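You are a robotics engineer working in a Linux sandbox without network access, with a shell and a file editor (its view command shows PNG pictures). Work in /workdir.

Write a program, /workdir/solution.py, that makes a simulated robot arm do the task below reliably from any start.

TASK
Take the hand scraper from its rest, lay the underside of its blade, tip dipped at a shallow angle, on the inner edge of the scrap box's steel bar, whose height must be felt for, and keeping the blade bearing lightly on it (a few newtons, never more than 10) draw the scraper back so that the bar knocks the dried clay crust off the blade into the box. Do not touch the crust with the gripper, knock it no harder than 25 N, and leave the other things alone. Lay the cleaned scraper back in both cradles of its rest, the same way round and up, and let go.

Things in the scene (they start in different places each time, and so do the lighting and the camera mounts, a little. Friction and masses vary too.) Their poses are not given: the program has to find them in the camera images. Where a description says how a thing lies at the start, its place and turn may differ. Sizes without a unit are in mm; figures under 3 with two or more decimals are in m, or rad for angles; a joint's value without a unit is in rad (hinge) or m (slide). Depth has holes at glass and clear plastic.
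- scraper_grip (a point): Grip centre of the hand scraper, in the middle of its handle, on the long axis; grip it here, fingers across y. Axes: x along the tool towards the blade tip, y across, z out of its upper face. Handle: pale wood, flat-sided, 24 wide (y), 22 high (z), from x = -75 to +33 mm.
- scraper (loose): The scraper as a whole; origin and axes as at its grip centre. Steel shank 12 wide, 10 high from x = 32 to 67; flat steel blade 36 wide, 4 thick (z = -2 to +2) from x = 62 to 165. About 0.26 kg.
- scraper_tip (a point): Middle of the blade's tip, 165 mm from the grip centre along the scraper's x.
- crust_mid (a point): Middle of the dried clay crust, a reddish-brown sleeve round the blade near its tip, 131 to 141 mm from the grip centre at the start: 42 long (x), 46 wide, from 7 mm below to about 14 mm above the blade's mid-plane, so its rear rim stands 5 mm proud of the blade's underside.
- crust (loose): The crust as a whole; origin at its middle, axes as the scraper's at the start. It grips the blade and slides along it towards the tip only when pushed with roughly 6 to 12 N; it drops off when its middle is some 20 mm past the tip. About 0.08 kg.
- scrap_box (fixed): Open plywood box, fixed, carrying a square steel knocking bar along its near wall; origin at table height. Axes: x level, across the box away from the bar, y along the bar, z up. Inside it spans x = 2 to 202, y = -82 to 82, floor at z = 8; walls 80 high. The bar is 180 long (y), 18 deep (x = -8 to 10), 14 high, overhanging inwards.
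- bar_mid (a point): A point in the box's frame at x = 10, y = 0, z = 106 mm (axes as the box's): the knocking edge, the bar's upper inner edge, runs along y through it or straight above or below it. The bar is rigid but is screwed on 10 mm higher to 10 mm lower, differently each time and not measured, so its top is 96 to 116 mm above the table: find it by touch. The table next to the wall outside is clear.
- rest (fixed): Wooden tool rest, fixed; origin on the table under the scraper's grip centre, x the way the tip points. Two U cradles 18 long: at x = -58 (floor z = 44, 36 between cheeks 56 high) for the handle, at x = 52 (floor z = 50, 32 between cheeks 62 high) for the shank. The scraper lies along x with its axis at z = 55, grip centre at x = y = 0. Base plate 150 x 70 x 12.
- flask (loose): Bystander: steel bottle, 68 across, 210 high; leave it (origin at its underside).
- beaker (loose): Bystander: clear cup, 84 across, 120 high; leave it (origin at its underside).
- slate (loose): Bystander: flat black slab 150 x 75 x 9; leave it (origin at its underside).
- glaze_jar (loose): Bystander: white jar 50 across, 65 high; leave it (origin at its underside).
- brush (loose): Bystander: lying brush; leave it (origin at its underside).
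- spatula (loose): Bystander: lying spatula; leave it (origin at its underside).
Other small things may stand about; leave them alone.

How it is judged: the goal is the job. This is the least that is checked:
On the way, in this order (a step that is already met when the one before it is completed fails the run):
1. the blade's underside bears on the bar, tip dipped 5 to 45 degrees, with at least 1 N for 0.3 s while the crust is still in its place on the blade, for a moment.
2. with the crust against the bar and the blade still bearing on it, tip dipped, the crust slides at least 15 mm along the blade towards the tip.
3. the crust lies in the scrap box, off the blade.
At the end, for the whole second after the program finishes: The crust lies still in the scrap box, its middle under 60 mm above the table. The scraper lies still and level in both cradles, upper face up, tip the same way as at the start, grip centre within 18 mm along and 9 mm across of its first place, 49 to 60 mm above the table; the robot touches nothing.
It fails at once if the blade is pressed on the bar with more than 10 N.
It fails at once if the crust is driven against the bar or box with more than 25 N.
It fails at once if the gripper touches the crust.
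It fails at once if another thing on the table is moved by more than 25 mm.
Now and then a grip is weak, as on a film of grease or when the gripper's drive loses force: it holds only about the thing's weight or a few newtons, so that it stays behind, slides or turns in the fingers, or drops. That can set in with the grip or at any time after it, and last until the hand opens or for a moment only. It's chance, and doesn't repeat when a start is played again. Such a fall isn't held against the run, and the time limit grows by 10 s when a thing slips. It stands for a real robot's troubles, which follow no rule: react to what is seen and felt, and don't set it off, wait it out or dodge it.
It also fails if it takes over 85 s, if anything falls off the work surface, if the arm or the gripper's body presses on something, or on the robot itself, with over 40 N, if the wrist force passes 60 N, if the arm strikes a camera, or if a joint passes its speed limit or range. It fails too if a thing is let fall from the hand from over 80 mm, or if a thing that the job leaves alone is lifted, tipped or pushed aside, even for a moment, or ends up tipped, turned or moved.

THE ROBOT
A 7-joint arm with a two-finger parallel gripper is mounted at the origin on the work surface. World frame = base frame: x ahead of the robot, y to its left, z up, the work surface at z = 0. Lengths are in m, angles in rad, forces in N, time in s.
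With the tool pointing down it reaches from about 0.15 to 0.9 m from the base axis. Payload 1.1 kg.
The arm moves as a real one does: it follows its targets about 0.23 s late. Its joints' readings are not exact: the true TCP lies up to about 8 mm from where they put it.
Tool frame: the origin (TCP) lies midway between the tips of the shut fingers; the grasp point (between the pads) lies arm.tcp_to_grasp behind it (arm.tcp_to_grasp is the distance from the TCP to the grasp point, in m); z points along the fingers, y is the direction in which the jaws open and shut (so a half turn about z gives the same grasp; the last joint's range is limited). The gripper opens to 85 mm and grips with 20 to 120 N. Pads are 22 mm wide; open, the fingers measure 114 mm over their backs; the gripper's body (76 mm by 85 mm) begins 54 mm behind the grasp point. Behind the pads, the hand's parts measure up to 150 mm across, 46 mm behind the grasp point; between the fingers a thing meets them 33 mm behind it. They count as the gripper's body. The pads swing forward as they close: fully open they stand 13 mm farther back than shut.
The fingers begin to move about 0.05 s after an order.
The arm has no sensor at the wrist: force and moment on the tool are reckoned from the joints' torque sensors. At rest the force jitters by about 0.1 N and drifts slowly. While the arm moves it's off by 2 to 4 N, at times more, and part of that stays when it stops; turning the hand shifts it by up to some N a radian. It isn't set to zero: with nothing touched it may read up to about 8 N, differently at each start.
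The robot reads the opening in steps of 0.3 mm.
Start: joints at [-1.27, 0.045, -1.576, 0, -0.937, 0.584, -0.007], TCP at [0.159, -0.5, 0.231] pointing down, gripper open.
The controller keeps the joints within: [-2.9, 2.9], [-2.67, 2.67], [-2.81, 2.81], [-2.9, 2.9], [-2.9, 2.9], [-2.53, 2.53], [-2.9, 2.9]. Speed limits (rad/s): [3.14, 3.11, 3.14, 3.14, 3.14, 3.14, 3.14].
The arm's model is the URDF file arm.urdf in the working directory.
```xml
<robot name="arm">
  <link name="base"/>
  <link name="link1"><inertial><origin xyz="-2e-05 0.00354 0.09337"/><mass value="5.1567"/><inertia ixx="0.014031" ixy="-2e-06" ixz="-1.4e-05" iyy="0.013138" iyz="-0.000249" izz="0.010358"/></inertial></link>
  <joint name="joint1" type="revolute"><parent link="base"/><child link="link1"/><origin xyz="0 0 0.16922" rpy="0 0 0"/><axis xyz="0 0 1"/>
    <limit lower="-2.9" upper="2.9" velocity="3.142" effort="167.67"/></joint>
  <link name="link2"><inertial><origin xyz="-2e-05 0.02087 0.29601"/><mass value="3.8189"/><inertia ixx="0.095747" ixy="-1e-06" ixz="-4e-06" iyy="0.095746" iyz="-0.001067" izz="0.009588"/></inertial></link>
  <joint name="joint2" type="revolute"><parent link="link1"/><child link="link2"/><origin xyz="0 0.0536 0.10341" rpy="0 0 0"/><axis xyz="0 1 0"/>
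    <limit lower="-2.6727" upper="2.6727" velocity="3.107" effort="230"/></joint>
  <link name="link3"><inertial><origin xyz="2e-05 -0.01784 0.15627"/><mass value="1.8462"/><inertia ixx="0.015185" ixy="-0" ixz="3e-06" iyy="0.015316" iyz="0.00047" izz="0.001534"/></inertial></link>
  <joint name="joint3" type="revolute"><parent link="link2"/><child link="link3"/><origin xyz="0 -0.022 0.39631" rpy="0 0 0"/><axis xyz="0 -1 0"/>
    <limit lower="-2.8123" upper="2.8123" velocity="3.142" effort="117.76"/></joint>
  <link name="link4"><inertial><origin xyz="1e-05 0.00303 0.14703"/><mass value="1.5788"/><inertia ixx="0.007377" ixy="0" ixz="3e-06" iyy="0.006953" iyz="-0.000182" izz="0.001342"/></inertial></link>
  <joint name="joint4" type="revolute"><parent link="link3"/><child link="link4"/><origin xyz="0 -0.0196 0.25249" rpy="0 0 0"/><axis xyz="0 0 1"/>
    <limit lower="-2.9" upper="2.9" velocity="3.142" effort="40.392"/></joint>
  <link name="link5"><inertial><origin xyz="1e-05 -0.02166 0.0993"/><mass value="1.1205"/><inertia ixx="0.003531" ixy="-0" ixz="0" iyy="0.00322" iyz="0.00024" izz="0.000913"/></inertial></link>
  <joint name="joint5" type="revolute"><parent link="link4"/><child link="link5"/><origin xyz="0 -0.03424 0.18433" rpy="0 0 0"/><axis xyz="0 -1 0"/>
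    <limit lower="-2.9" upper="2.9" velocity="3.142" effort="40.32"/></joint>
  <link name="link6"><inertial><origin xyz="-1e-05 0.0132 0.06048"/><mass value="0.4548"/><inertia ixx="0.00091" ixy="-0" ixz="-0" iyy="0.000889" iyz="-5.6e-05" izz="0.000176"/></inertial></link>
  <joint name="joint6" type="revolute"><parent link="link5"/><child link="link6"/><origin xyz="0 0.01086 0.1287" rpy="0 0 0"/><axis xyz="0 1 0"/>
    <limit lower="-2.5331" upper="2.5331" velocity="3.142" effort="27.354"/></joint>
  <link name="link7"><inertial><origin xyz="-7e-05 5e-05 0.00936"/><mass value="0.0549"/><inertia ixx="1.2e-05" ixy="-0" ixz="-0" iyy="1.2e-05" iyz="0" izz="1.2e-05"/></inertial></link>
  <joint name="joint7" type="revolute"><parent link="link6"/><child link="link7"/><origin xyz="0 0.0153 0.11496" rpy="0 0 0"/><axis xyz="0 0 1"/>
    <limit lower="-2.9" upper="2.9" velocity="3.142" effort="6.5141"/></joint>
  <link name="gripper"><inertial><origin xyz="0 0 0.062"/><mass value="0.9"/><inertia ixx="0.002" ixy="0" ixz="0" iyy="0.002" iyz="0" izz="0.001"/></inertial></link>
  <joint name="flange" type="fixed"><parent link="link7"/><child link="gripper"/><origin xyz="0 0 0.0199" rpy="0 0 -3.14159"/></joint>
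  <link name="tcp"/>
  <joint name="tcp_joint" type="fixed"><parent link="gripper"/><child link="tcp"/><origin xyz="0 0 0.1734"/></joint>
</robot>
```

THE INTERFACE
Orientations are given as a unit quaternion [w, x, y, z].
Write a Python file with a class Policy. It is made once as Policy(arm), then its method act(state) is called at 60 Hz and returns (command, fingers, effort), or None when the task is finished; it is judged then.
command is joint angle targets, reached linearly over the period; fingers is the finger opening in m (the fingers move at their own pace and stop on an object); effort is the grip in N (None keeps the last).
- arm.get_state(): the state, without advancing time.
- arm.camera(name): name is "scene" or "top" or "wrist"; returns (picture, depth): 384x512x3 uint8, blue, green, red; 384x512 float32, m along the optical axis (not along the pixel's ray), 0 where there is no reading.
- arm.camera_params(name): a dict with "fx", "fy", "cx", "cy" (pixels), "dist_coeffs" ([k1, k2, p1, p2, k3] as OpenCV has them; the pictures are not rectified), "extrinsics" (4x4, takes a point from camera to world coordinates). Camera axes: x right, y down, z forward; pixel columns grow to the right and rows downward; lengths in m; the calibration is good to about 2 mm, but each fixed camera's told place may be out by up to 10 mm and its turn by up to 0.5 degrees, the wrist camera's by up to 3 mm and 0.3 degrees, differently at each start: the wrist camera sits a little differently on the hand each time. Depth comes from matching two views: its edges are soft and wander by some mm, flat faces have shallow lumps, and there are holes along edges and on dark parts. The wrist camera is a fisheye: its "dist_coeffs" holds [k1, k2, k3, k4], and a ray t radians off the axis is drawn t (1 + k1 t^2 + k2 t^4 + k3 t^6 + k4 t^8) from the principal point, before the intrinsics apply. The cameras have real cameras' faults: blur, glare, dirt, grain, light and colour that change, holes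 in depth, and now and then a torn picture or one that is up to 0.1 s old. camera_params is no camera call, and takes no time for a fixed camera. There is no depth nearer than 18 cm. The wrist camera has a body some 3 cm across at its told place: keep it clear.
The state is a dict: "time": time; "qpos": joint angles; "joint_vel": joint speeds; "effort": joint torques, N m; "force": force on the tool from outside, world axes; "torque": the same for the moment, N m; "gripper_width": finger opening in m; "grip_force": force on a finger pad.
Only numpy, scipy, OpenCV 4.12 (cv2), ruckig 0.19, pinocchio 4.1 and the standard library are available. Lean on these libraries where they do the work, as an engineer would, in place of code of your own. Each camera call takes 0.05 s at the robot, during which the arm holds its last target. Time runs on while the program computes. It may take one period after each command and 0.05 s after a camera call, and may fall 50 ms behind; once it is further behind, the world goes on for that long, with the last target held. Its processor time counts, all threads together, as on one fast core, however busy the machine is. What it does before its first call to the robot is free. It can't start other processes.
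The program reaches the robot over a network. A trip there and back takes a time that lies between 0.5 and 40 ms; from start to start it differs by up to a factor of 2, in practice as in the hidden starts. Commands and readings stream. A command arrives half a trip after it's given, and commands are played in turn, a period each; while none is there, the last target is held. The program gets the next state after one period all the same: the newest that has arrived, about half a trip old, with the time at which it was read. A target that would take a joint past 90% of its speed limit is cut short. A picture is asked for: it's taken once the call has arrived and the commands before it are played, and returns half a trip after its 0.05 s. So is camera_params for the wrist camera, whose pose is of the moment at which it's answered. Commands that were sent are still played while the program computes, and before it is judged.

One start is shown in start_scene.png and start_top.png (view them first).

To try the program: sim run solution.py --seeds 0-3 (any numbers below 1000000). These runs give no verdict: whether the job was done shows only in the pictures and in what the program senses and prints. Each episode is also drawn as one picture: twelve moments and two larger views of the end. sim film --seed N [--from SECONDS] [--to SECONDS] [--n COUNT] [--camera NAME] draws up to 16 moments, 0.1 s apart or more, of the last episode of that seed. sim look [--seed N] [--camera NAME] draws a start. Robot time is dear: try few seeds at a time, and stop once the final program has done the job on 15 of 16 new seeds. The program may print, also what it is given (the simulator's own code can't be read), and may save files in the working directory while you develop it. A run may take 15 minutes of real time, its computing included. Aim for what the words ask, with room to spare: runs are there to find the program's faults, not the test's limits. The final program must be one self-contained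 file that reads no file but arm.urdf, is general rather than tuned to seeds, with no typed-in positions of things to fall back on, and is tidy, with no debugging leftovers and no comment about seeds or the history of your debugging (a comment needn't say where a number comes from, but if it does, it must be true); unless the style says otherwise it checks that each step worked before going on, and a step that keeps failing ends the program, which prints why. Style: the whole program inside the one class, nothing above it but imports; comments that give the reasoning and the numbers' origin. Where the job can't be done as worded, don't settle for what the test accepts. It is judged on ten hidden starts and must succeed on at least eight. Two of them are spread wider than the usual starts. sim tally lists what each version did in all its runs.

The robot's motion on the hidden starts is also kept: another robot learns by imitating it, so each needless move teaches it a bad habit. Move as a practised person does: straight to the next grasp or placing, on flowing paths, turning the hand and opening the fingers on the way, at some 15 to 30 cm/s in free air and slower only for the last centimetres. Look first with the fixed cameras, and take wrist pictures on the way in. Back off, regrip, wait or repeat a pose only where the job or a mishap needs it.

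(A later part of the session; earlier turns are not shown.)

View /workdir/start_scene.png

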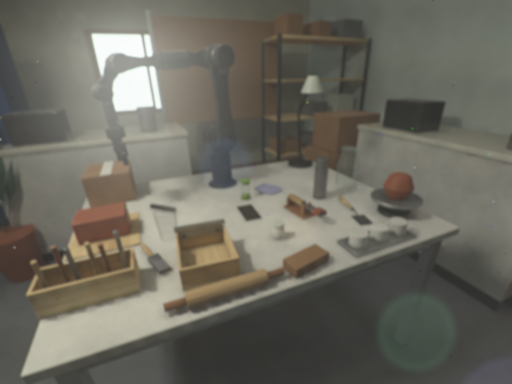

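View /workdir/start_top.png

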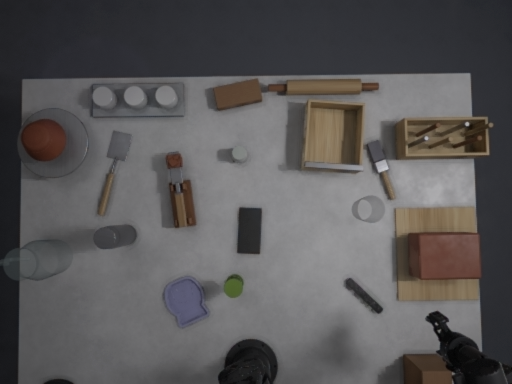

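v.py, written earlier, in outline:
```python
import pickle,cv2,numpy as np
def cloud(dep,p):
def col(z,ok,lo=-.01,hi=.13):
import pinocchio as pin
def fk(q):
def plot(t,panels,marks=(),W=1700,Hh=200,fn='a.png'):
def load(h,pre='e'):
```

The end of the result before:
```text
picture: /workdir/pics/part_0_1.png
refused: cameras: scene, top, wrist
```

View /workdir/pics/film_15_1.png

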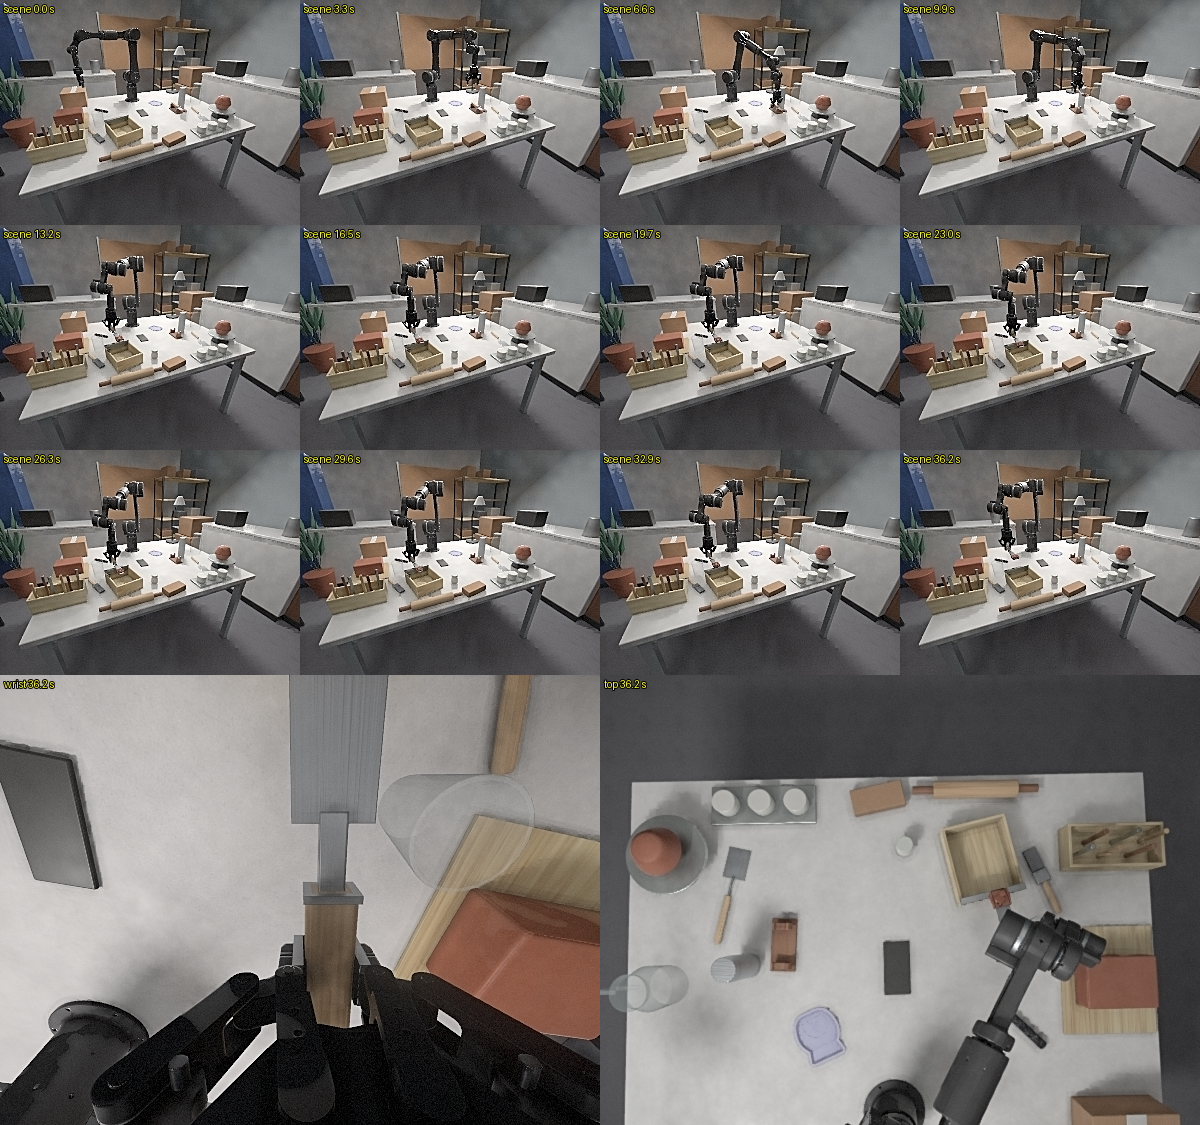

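```bash
cd /workdir; cat > z2.py <<'E'
from v import *
from scipy.ndimage import uniform_filter1d as uf
FG=M.getFrameId('gripper')
for h,fn in zip(H[:3],['a.png','b.png','c.png']):
  e,A=load(h);t=A['time'];B=e['info']['B'];th=np.radians(13)
  u=np.array([np.cos(B[2]),np.sin(B[2]),0]);ax=u*np.cos(th)-[0,0,np.sin(th)];n=u*np.sin(th)+[0,0,np.cos(th)];y=np.cross(n,ax);R=np.c_[ax,y,n]
  i0=np.where(A['ph']=='airdown')[0][0];i1=np.where(A['ph']=='hold')[0][0]-25;k=slice(i0,i1)
  W=np.c_[A['force'],A['torque']];W=uf(W,6,axis=0)
  tau=np.array([pin.computeFrameJacobian(M,MD,q,FG,pin.LOCAL_WORLD_ALIGNED).T@w for q,w in zip(A['qpos'],W)])
  Wl=np.c_[W[:,:3]@R,W[:,3:]@R]
  print('std',Wl[k].std(0),'tau',tau[k].std(0));print(np.corrcoef(Wl[k].T))
  Cv=np.cov(Wl[k].T)
  for x in(.09,.14):
    G=np.array([[1,0,0,0,-.16,0],[0,0,1,0,-x,0]]).T
    print(x,np.sqrt(np.diag(np.linalg.inv(G.T@np.linalg.inv(Cv)@G))),(np.linalg.inv(G.T@np.linalg.inv(Cv)@G)@G.T@np.linalg.inv(Cv))[1])
  plot(t[k],[('F',Wl[k,:3]-Wl[i0,:3]),('M',Wl[k,3:]-Wl[i0,3:]),('tau123',tau[k,:3]-tau[i0,:3]),('tau4567',tau[k,3:]-tau[i0,3:]),('q',A['qpos'][k]-A['qpos'][i0])],A['marks'],fn=fn)
E
python3 z2.py
```

View /workdir/c.png

```text
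std [0.519  0.8269 0.5807 0.1521 0.0867 0.0304] tau [0.3968 0.3212 0.4342 0.3195 0.2311 0.165  0.0303]
[[ 1.     -0.3922 -0.4152 -0.4373 -0.9926 -0.9283]
 [-0.3922  1.      0.3329  0.9867  0.3862  0.6692]
 [-0.4152  0.3329  1.      0.4779  0.3444  0.44  ]
 [-0.4373  0.9867  0.4779  1.      0.4203  0.7005]
 [-0.9926  0.3862  0.3444  0.4203  1.      0.9338]
 [-0.9283  0.6692  0.44    0.7005  0.9338  1.    ]]
0.09 [0.1051 0.0769] [-1.3475  1.273   0.242  -7.624  -8.422   2.5902]
0.14 [0.1078 0.0527] [-1.0659  0.5491  0.0673 -3.342  -6.6622  2.0013]
std [0.5093 0.6285 0.5633 0.0178 0.0522 0.0561] tau [0.4959 0.3376 0.37   0.1834 0.1593 0.0908 0.0561]
[[ 1.      0.4225  0.5376 -0.0509 -0.7109  0.602 ]
 [ 0.4225  1.      0.309   0.6549 -0.397   0.9744]
 [ 0.5376  0.309   1.     -0.5048 -0.9577  0.4049]
 [-0.0509  0.6549 -0.5048  1.      0.401   0.5583]
 [-0.7109 -0.397  -0.9577  0.401   1.     -0.5129]
 [ 0.602   0.9744  0.4049  0.5583 -0.5129  1.    ]]
0.09 [0.0656 0.093 ] [ 0.1539 -0.5521  1.0866 39.2981  0.962  -5.7341]
0.14 [0.0864 0.0945] [-0.0549 -0.9857  0.952  37.7077 -0.3432  0.344 ]
std [0.507  0.6315 0.7067 0.0689 0.0242 0.0399] tau [0.3222 0.361  0.375  0.1226 0.1005 0.0497 0.0399]
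[[ 1.     -0.296  -0.0475  0.1491  0.7473  0.9741]
 [-0.296   1.      0.4615 -0.7338 -0.0783 -0.4042]
 [-0.0475  0.4615  1.     -0.9334  0.3025 -0.0787]
 [ 0.1491 -0.7338 -0.9334  1.     -0.1895  0.2212]
 [ 0.7473 -0.0783  0.3025 -0.1895  1.      0.8165]
 [ 0.9741 -0.4042 -0.0787  0.2212  0.8165  1.    ]]
0.09 [0.092  0.0842] [-0.9125  0.3571  0.4867  5.7736 -5.7033 14.8796]
0.14 [0.0993 0.0622] [-0.9542  0.1898  0.1651  1.5034 -5.9634 15.6371]
```

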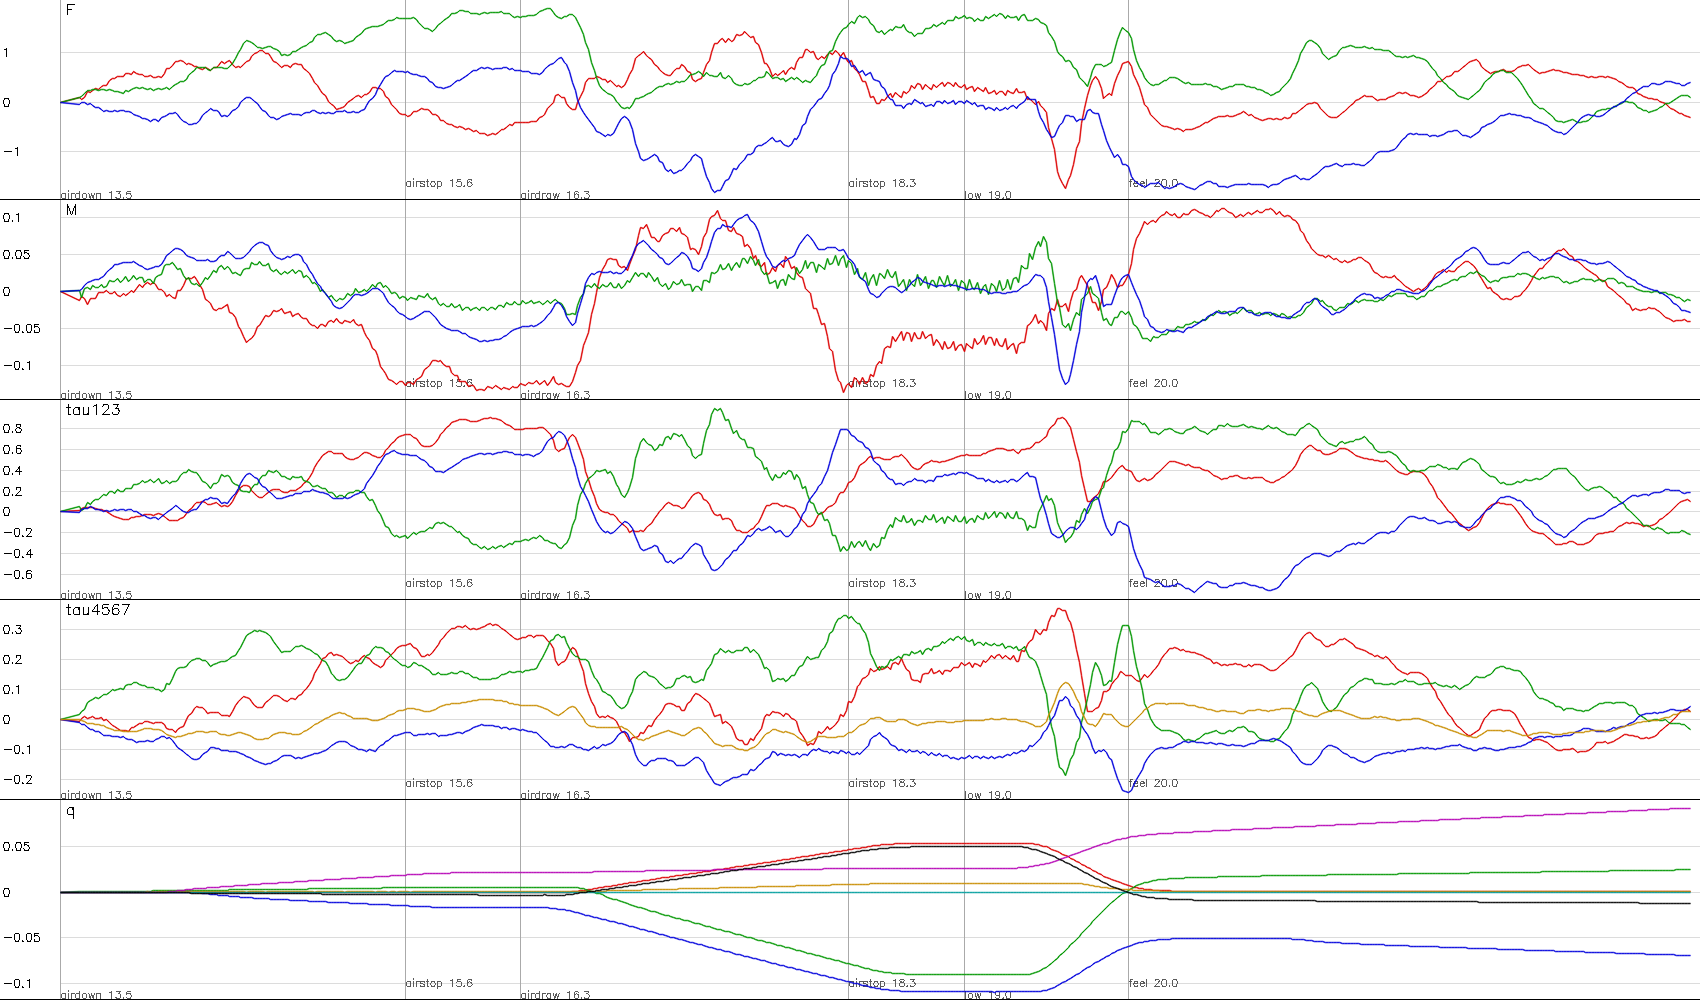

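```bash
cd /workdir; cat > z3.py <<'E'
from v import *
from scipy.ndimage import uniform_filter1d as uf
for h,fn in zip(H[:3],['a.png','b.png','c.png']):
  e,A=load(h);t=A['time'];R=A['T'][:,:3,:3]
  Wt=np.c_[np.einsum('nji,nj->ni',R,A['force']),np.einsum('nji,nj->ni',R,A['torque'])]
  Ww=np.c_[A['force'],A['torque']]
  for name,W in(('tool',Wt),('world',Ww)):
   W=uf(W,4,axis=0);d=W[12:]-W[:-12];ph=A['ph'][12:];ph0=A['ph'][:-12]
   for p in(['go'],['down'],['carry'],['airdown','airdraw','airstop']):
    k=np.isin(ph,p)&np.isin(ph0,p)
    X=np.concatenate([-pin.skew(f) for f in d[k,:3]]);y=d[k,3:].ravel();r=np.linalg.lstsq(X,y,rcond=None)[0]
    print(name,p[0],r,'res %.3f of %.3f'%((X@r-y).std(),y.std()),d[k,:3].std())
    if name=='tool' and p==['go']:r0=r
  c=Wt[:,3:]-np.cross(r0,Wt[:,:3]);k=slice(0,np.where(A['ph']=='hold')[0][0])
  plot(t[k],[('c',np.clip(uf(c-c[0],4,axis=0)[k],-1,1)),('F',Wt[k,:3])],A['marks'],Hh=350,fn=fn);print()
E
python3 z3.py
```

View /workdir/a.png

```text
tool go [ 0.0128 -0.0494  0.1557] res 0.018 of 0.081 0.6250358861308014
tool down [ 0.0038 -0.0339  0.1578] res 0.016 of 0.076 0.6634749418285469
tool carry [ 0.0128 -0.0496  0.1604] res 0.017 of 0.092 0.7073760811535255
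tool airdown [ 0.0129 -0.0449  0.1714] res 0.007 of 0.078 0.5330922408895677
world go [ 0.0229  0.0348 -0.1601] res 0.026 of 0.098 0.6351000057983045
world down [-0.0014  0.0341 -0.1578] res 0.017 of 0.077 0.6515851859208371
world carry [ 0.0111  0.0474 -0.162 ] res 0.017 of 0.098 0.7234316798303051
world airdown [-0.014   0.0498 -0.1703] res 0.007 of 0.078 0.5324507854714526

tool go [0.0579 0.0154 0.0392] res 0.022 of 0.049 0.721972549977973
tool down [0.0626 0.0131 0.0371] res 0.022 of 0.054 0.7499584057249259
tool carry [0.0524 0.0302 0.0514] res 0.027 of 0.054 0.6799850790618217
tool airdown [0.0784 0.0234 0.0293] res 0.007 of 0.030 0.3891866580700442
world go [ 0.0286 -0.0403 -0.0353] res 0.027 of 0.048 0.745235535440817
world down [ 0.0619 -0.0158 -0.0371] res 0.022 of 0.053 0.7512613663904055
world carry [ 0.0543 -0.0257 -0.0522] res 0.030 of 0.055 0.671782348416709
world airdown [ 0.0731 -0.0078 -0.046 ] res 0.007 of 0.030 0.3893567526126725

tool go [-0.0068  0.0691 -0.0332] res 0.014 of 0.053 0.7789379789900299
tool down [-0.0046  0.0477 -0.0221] res 0.019 of 0.037 0.7353541374456573
tool carry [0.0052 0.049  0.0058] res 0.040 of 0.046 0.6937312590380394
tool airdown [-0.0099  0.0626 -0.0494] res 0.016 of 0.035 0.42239326479479494
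world go [-0.0553 -0.0405  0.0315] res 0.024 of 0.054 0.77695425329193
world down [-0.0167 -0.0449  0.0221] res 0.019 of 0.037 0.7368647234715381
world carry [-0.0069 -0.0491 -0.006 ] res 0.040 of 0.046 0.6951065412769546
world airdown [-0.0121 -0.0614  0.0503] res 0.016 of 0.035 0.42219519890279517
```

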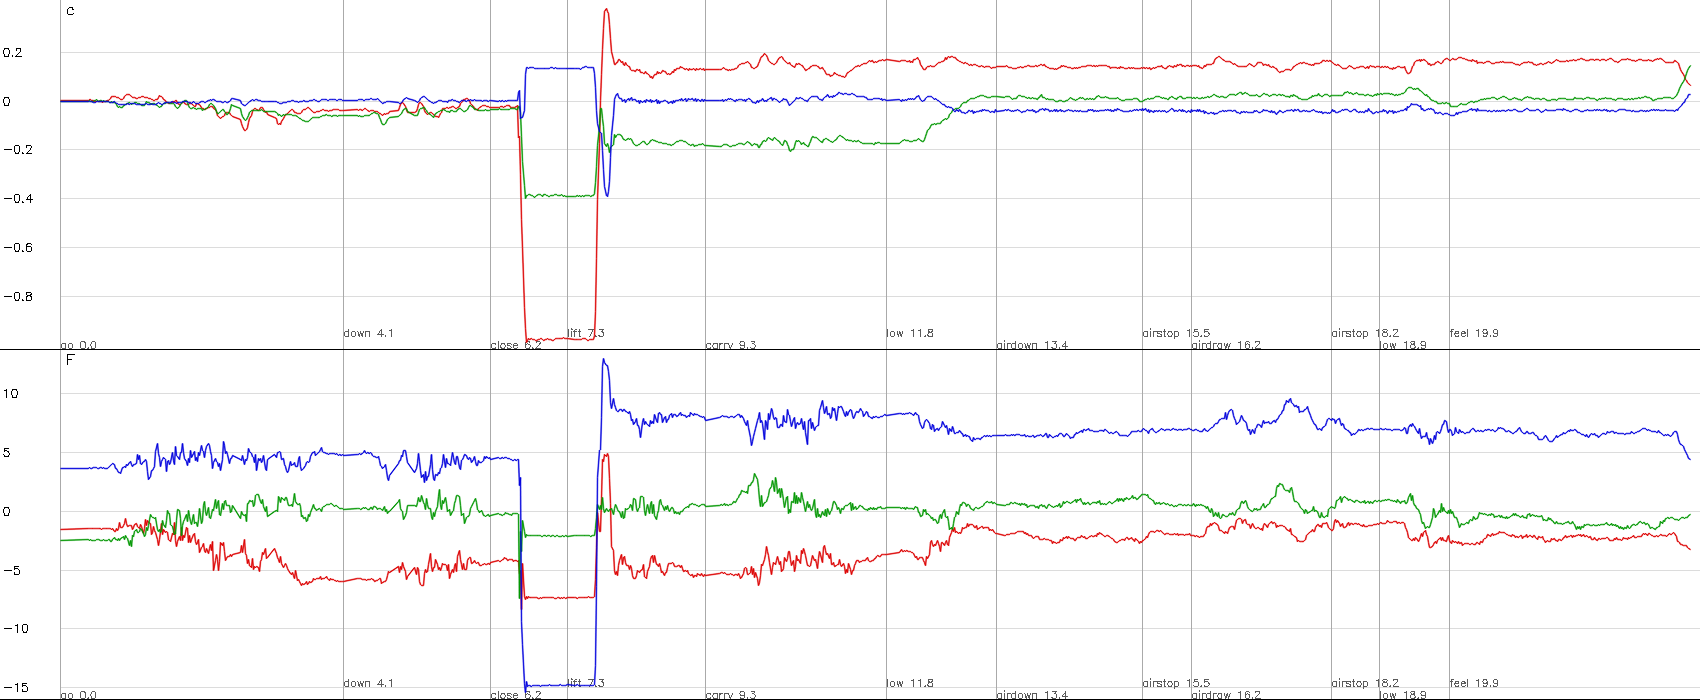

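```bash
cd /workdir; cat > z4.py <<'E'
from v import *
ims=[]
for h in H[:3]:
  e,A=load(h);wp=e['info']['wp'];X=np.linalg.inv(fk(e['info']['q0']))@wp['extrinsics'];r=wrays(wp)
  K=np.array([[wp['fx'],0,wp['cx']],[0,wp['fy'],wp['cy']],[0,0,1]])
  for p in e['pics']:
    if p['c']!='wrist':continue
    T=fk(p['st']['qpos'])@X;d=p['im'][1];W=((r*d[...,None])@T[:3,:3].T+T[:3,3])[d>0];z=W[abs(W[:,2])<.03,2]
    v=(fk(p['st']['qpos']+p['st']['joint_vel']*.01)-fk(p['st']['qpos']))[:3,3]*100
    if len(z)>1000 and p['tag'] in('mov','hov','desc','lift','bar'):print(p['tag'],'%.4f'%np.median(z),v)
  row=[]
  for tag in('lift','bar','up'):
    p=[p for p in e['pics'] if p['c']=='wrist' and p['tag']==tag][0];im=p['im'][0].copy();im=np.clip(im*(110/im.mean()),0,255).astype('u1');im[p['im'][1]==0,0]=255
    im=cv2.resize(im,None,fx=2,fy=2)
    for x0,x1,w,z in[(-.03,.033,.012,.011),(.032,.067,.006,.005),(.062,.12,.018,.002)]:
      P=np.concatenate([np.linspace(a,b,10) for a,b in zip([(x0,-w,z),(x1,-w,z),(x1,w,z),(x0,w,z)],[(x1,-w,z),(x1,w,z),(x0,w,z),(x0,-w,z)])])
      P=P*[1,-1,-1]-[0,0,.0187];Pc=(P-X[:3,3])@X[:3,:3]
      uv=cv2.fisheye.projectPoints(Pc[None],np.zeros(3),np.zeros(3),K,np.array(wp['dist_coeffs'],float))[0][0]
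      cv2.polylines(im,[(uv*2+.5).astype('i4')],True,(0,0,255))
    row.append(im[:600,280:860])
  ims.append(np.hstack(row))
cv2.imwrite('a.png',np.vstack(ims))
E
python3 z4.py
```

View /workdir/a.png

```text
mov 0.0061 [0.1533 0.2096 0.0078]
mov 0.0059 [0.084  0.1193 0.0027]
hov 0.0059 [0.0009 0.0001 0.0003]
hov 0.0058 [0.0011 0.0004 0.001 ]
desc -0.0023 [-0.0079  0.002  -0.1527]
desc -0.0009 [ 0.0138 -0.0026 -0.1574]
lift 0.0056 [-0.0002  0.0002  0.0008]
bar 0.0053 [0.0002 0.0018 0.0009]
mov 0.0040 [0.147 0.429 0.008]
mov 0.0037 [0.0856 0.241  0.0005]
hov 0.0040 [-0.0003  0.0005 -0.001 ]
hov 0.0040 [0.0007 0.0012 0.0005]
desc -0.0041 [-0.0051 -0.004  -0.154 ]
desc -0.0026 [ 0.0096  0.0063 -0.1612]
lift 0.0038 [-0.0016 -0.0001  0.0005]
bar 0.0037 [ 0.0007 -0.0019 -0.0001]
mov 0.0025 [0.151  0.107  0.0052]
mov 0.0024 [0.0855 0.0571 0.0016]
hov 0.0024 [-0.0006 -0.0002 -0.0012]
hov 0.0024 [-0.0012  0.0004 -0.0015]
desc -0.0043 [-0.0052  0.0032 -0.1504]
desc -0.0042 [ 0.0101 -0.0075 -0.1584]
lift 0.0026 [0.0095 0.0013 0.0014]
bar 0.0030 [-0.0035 -0.002  -0.0005]
```

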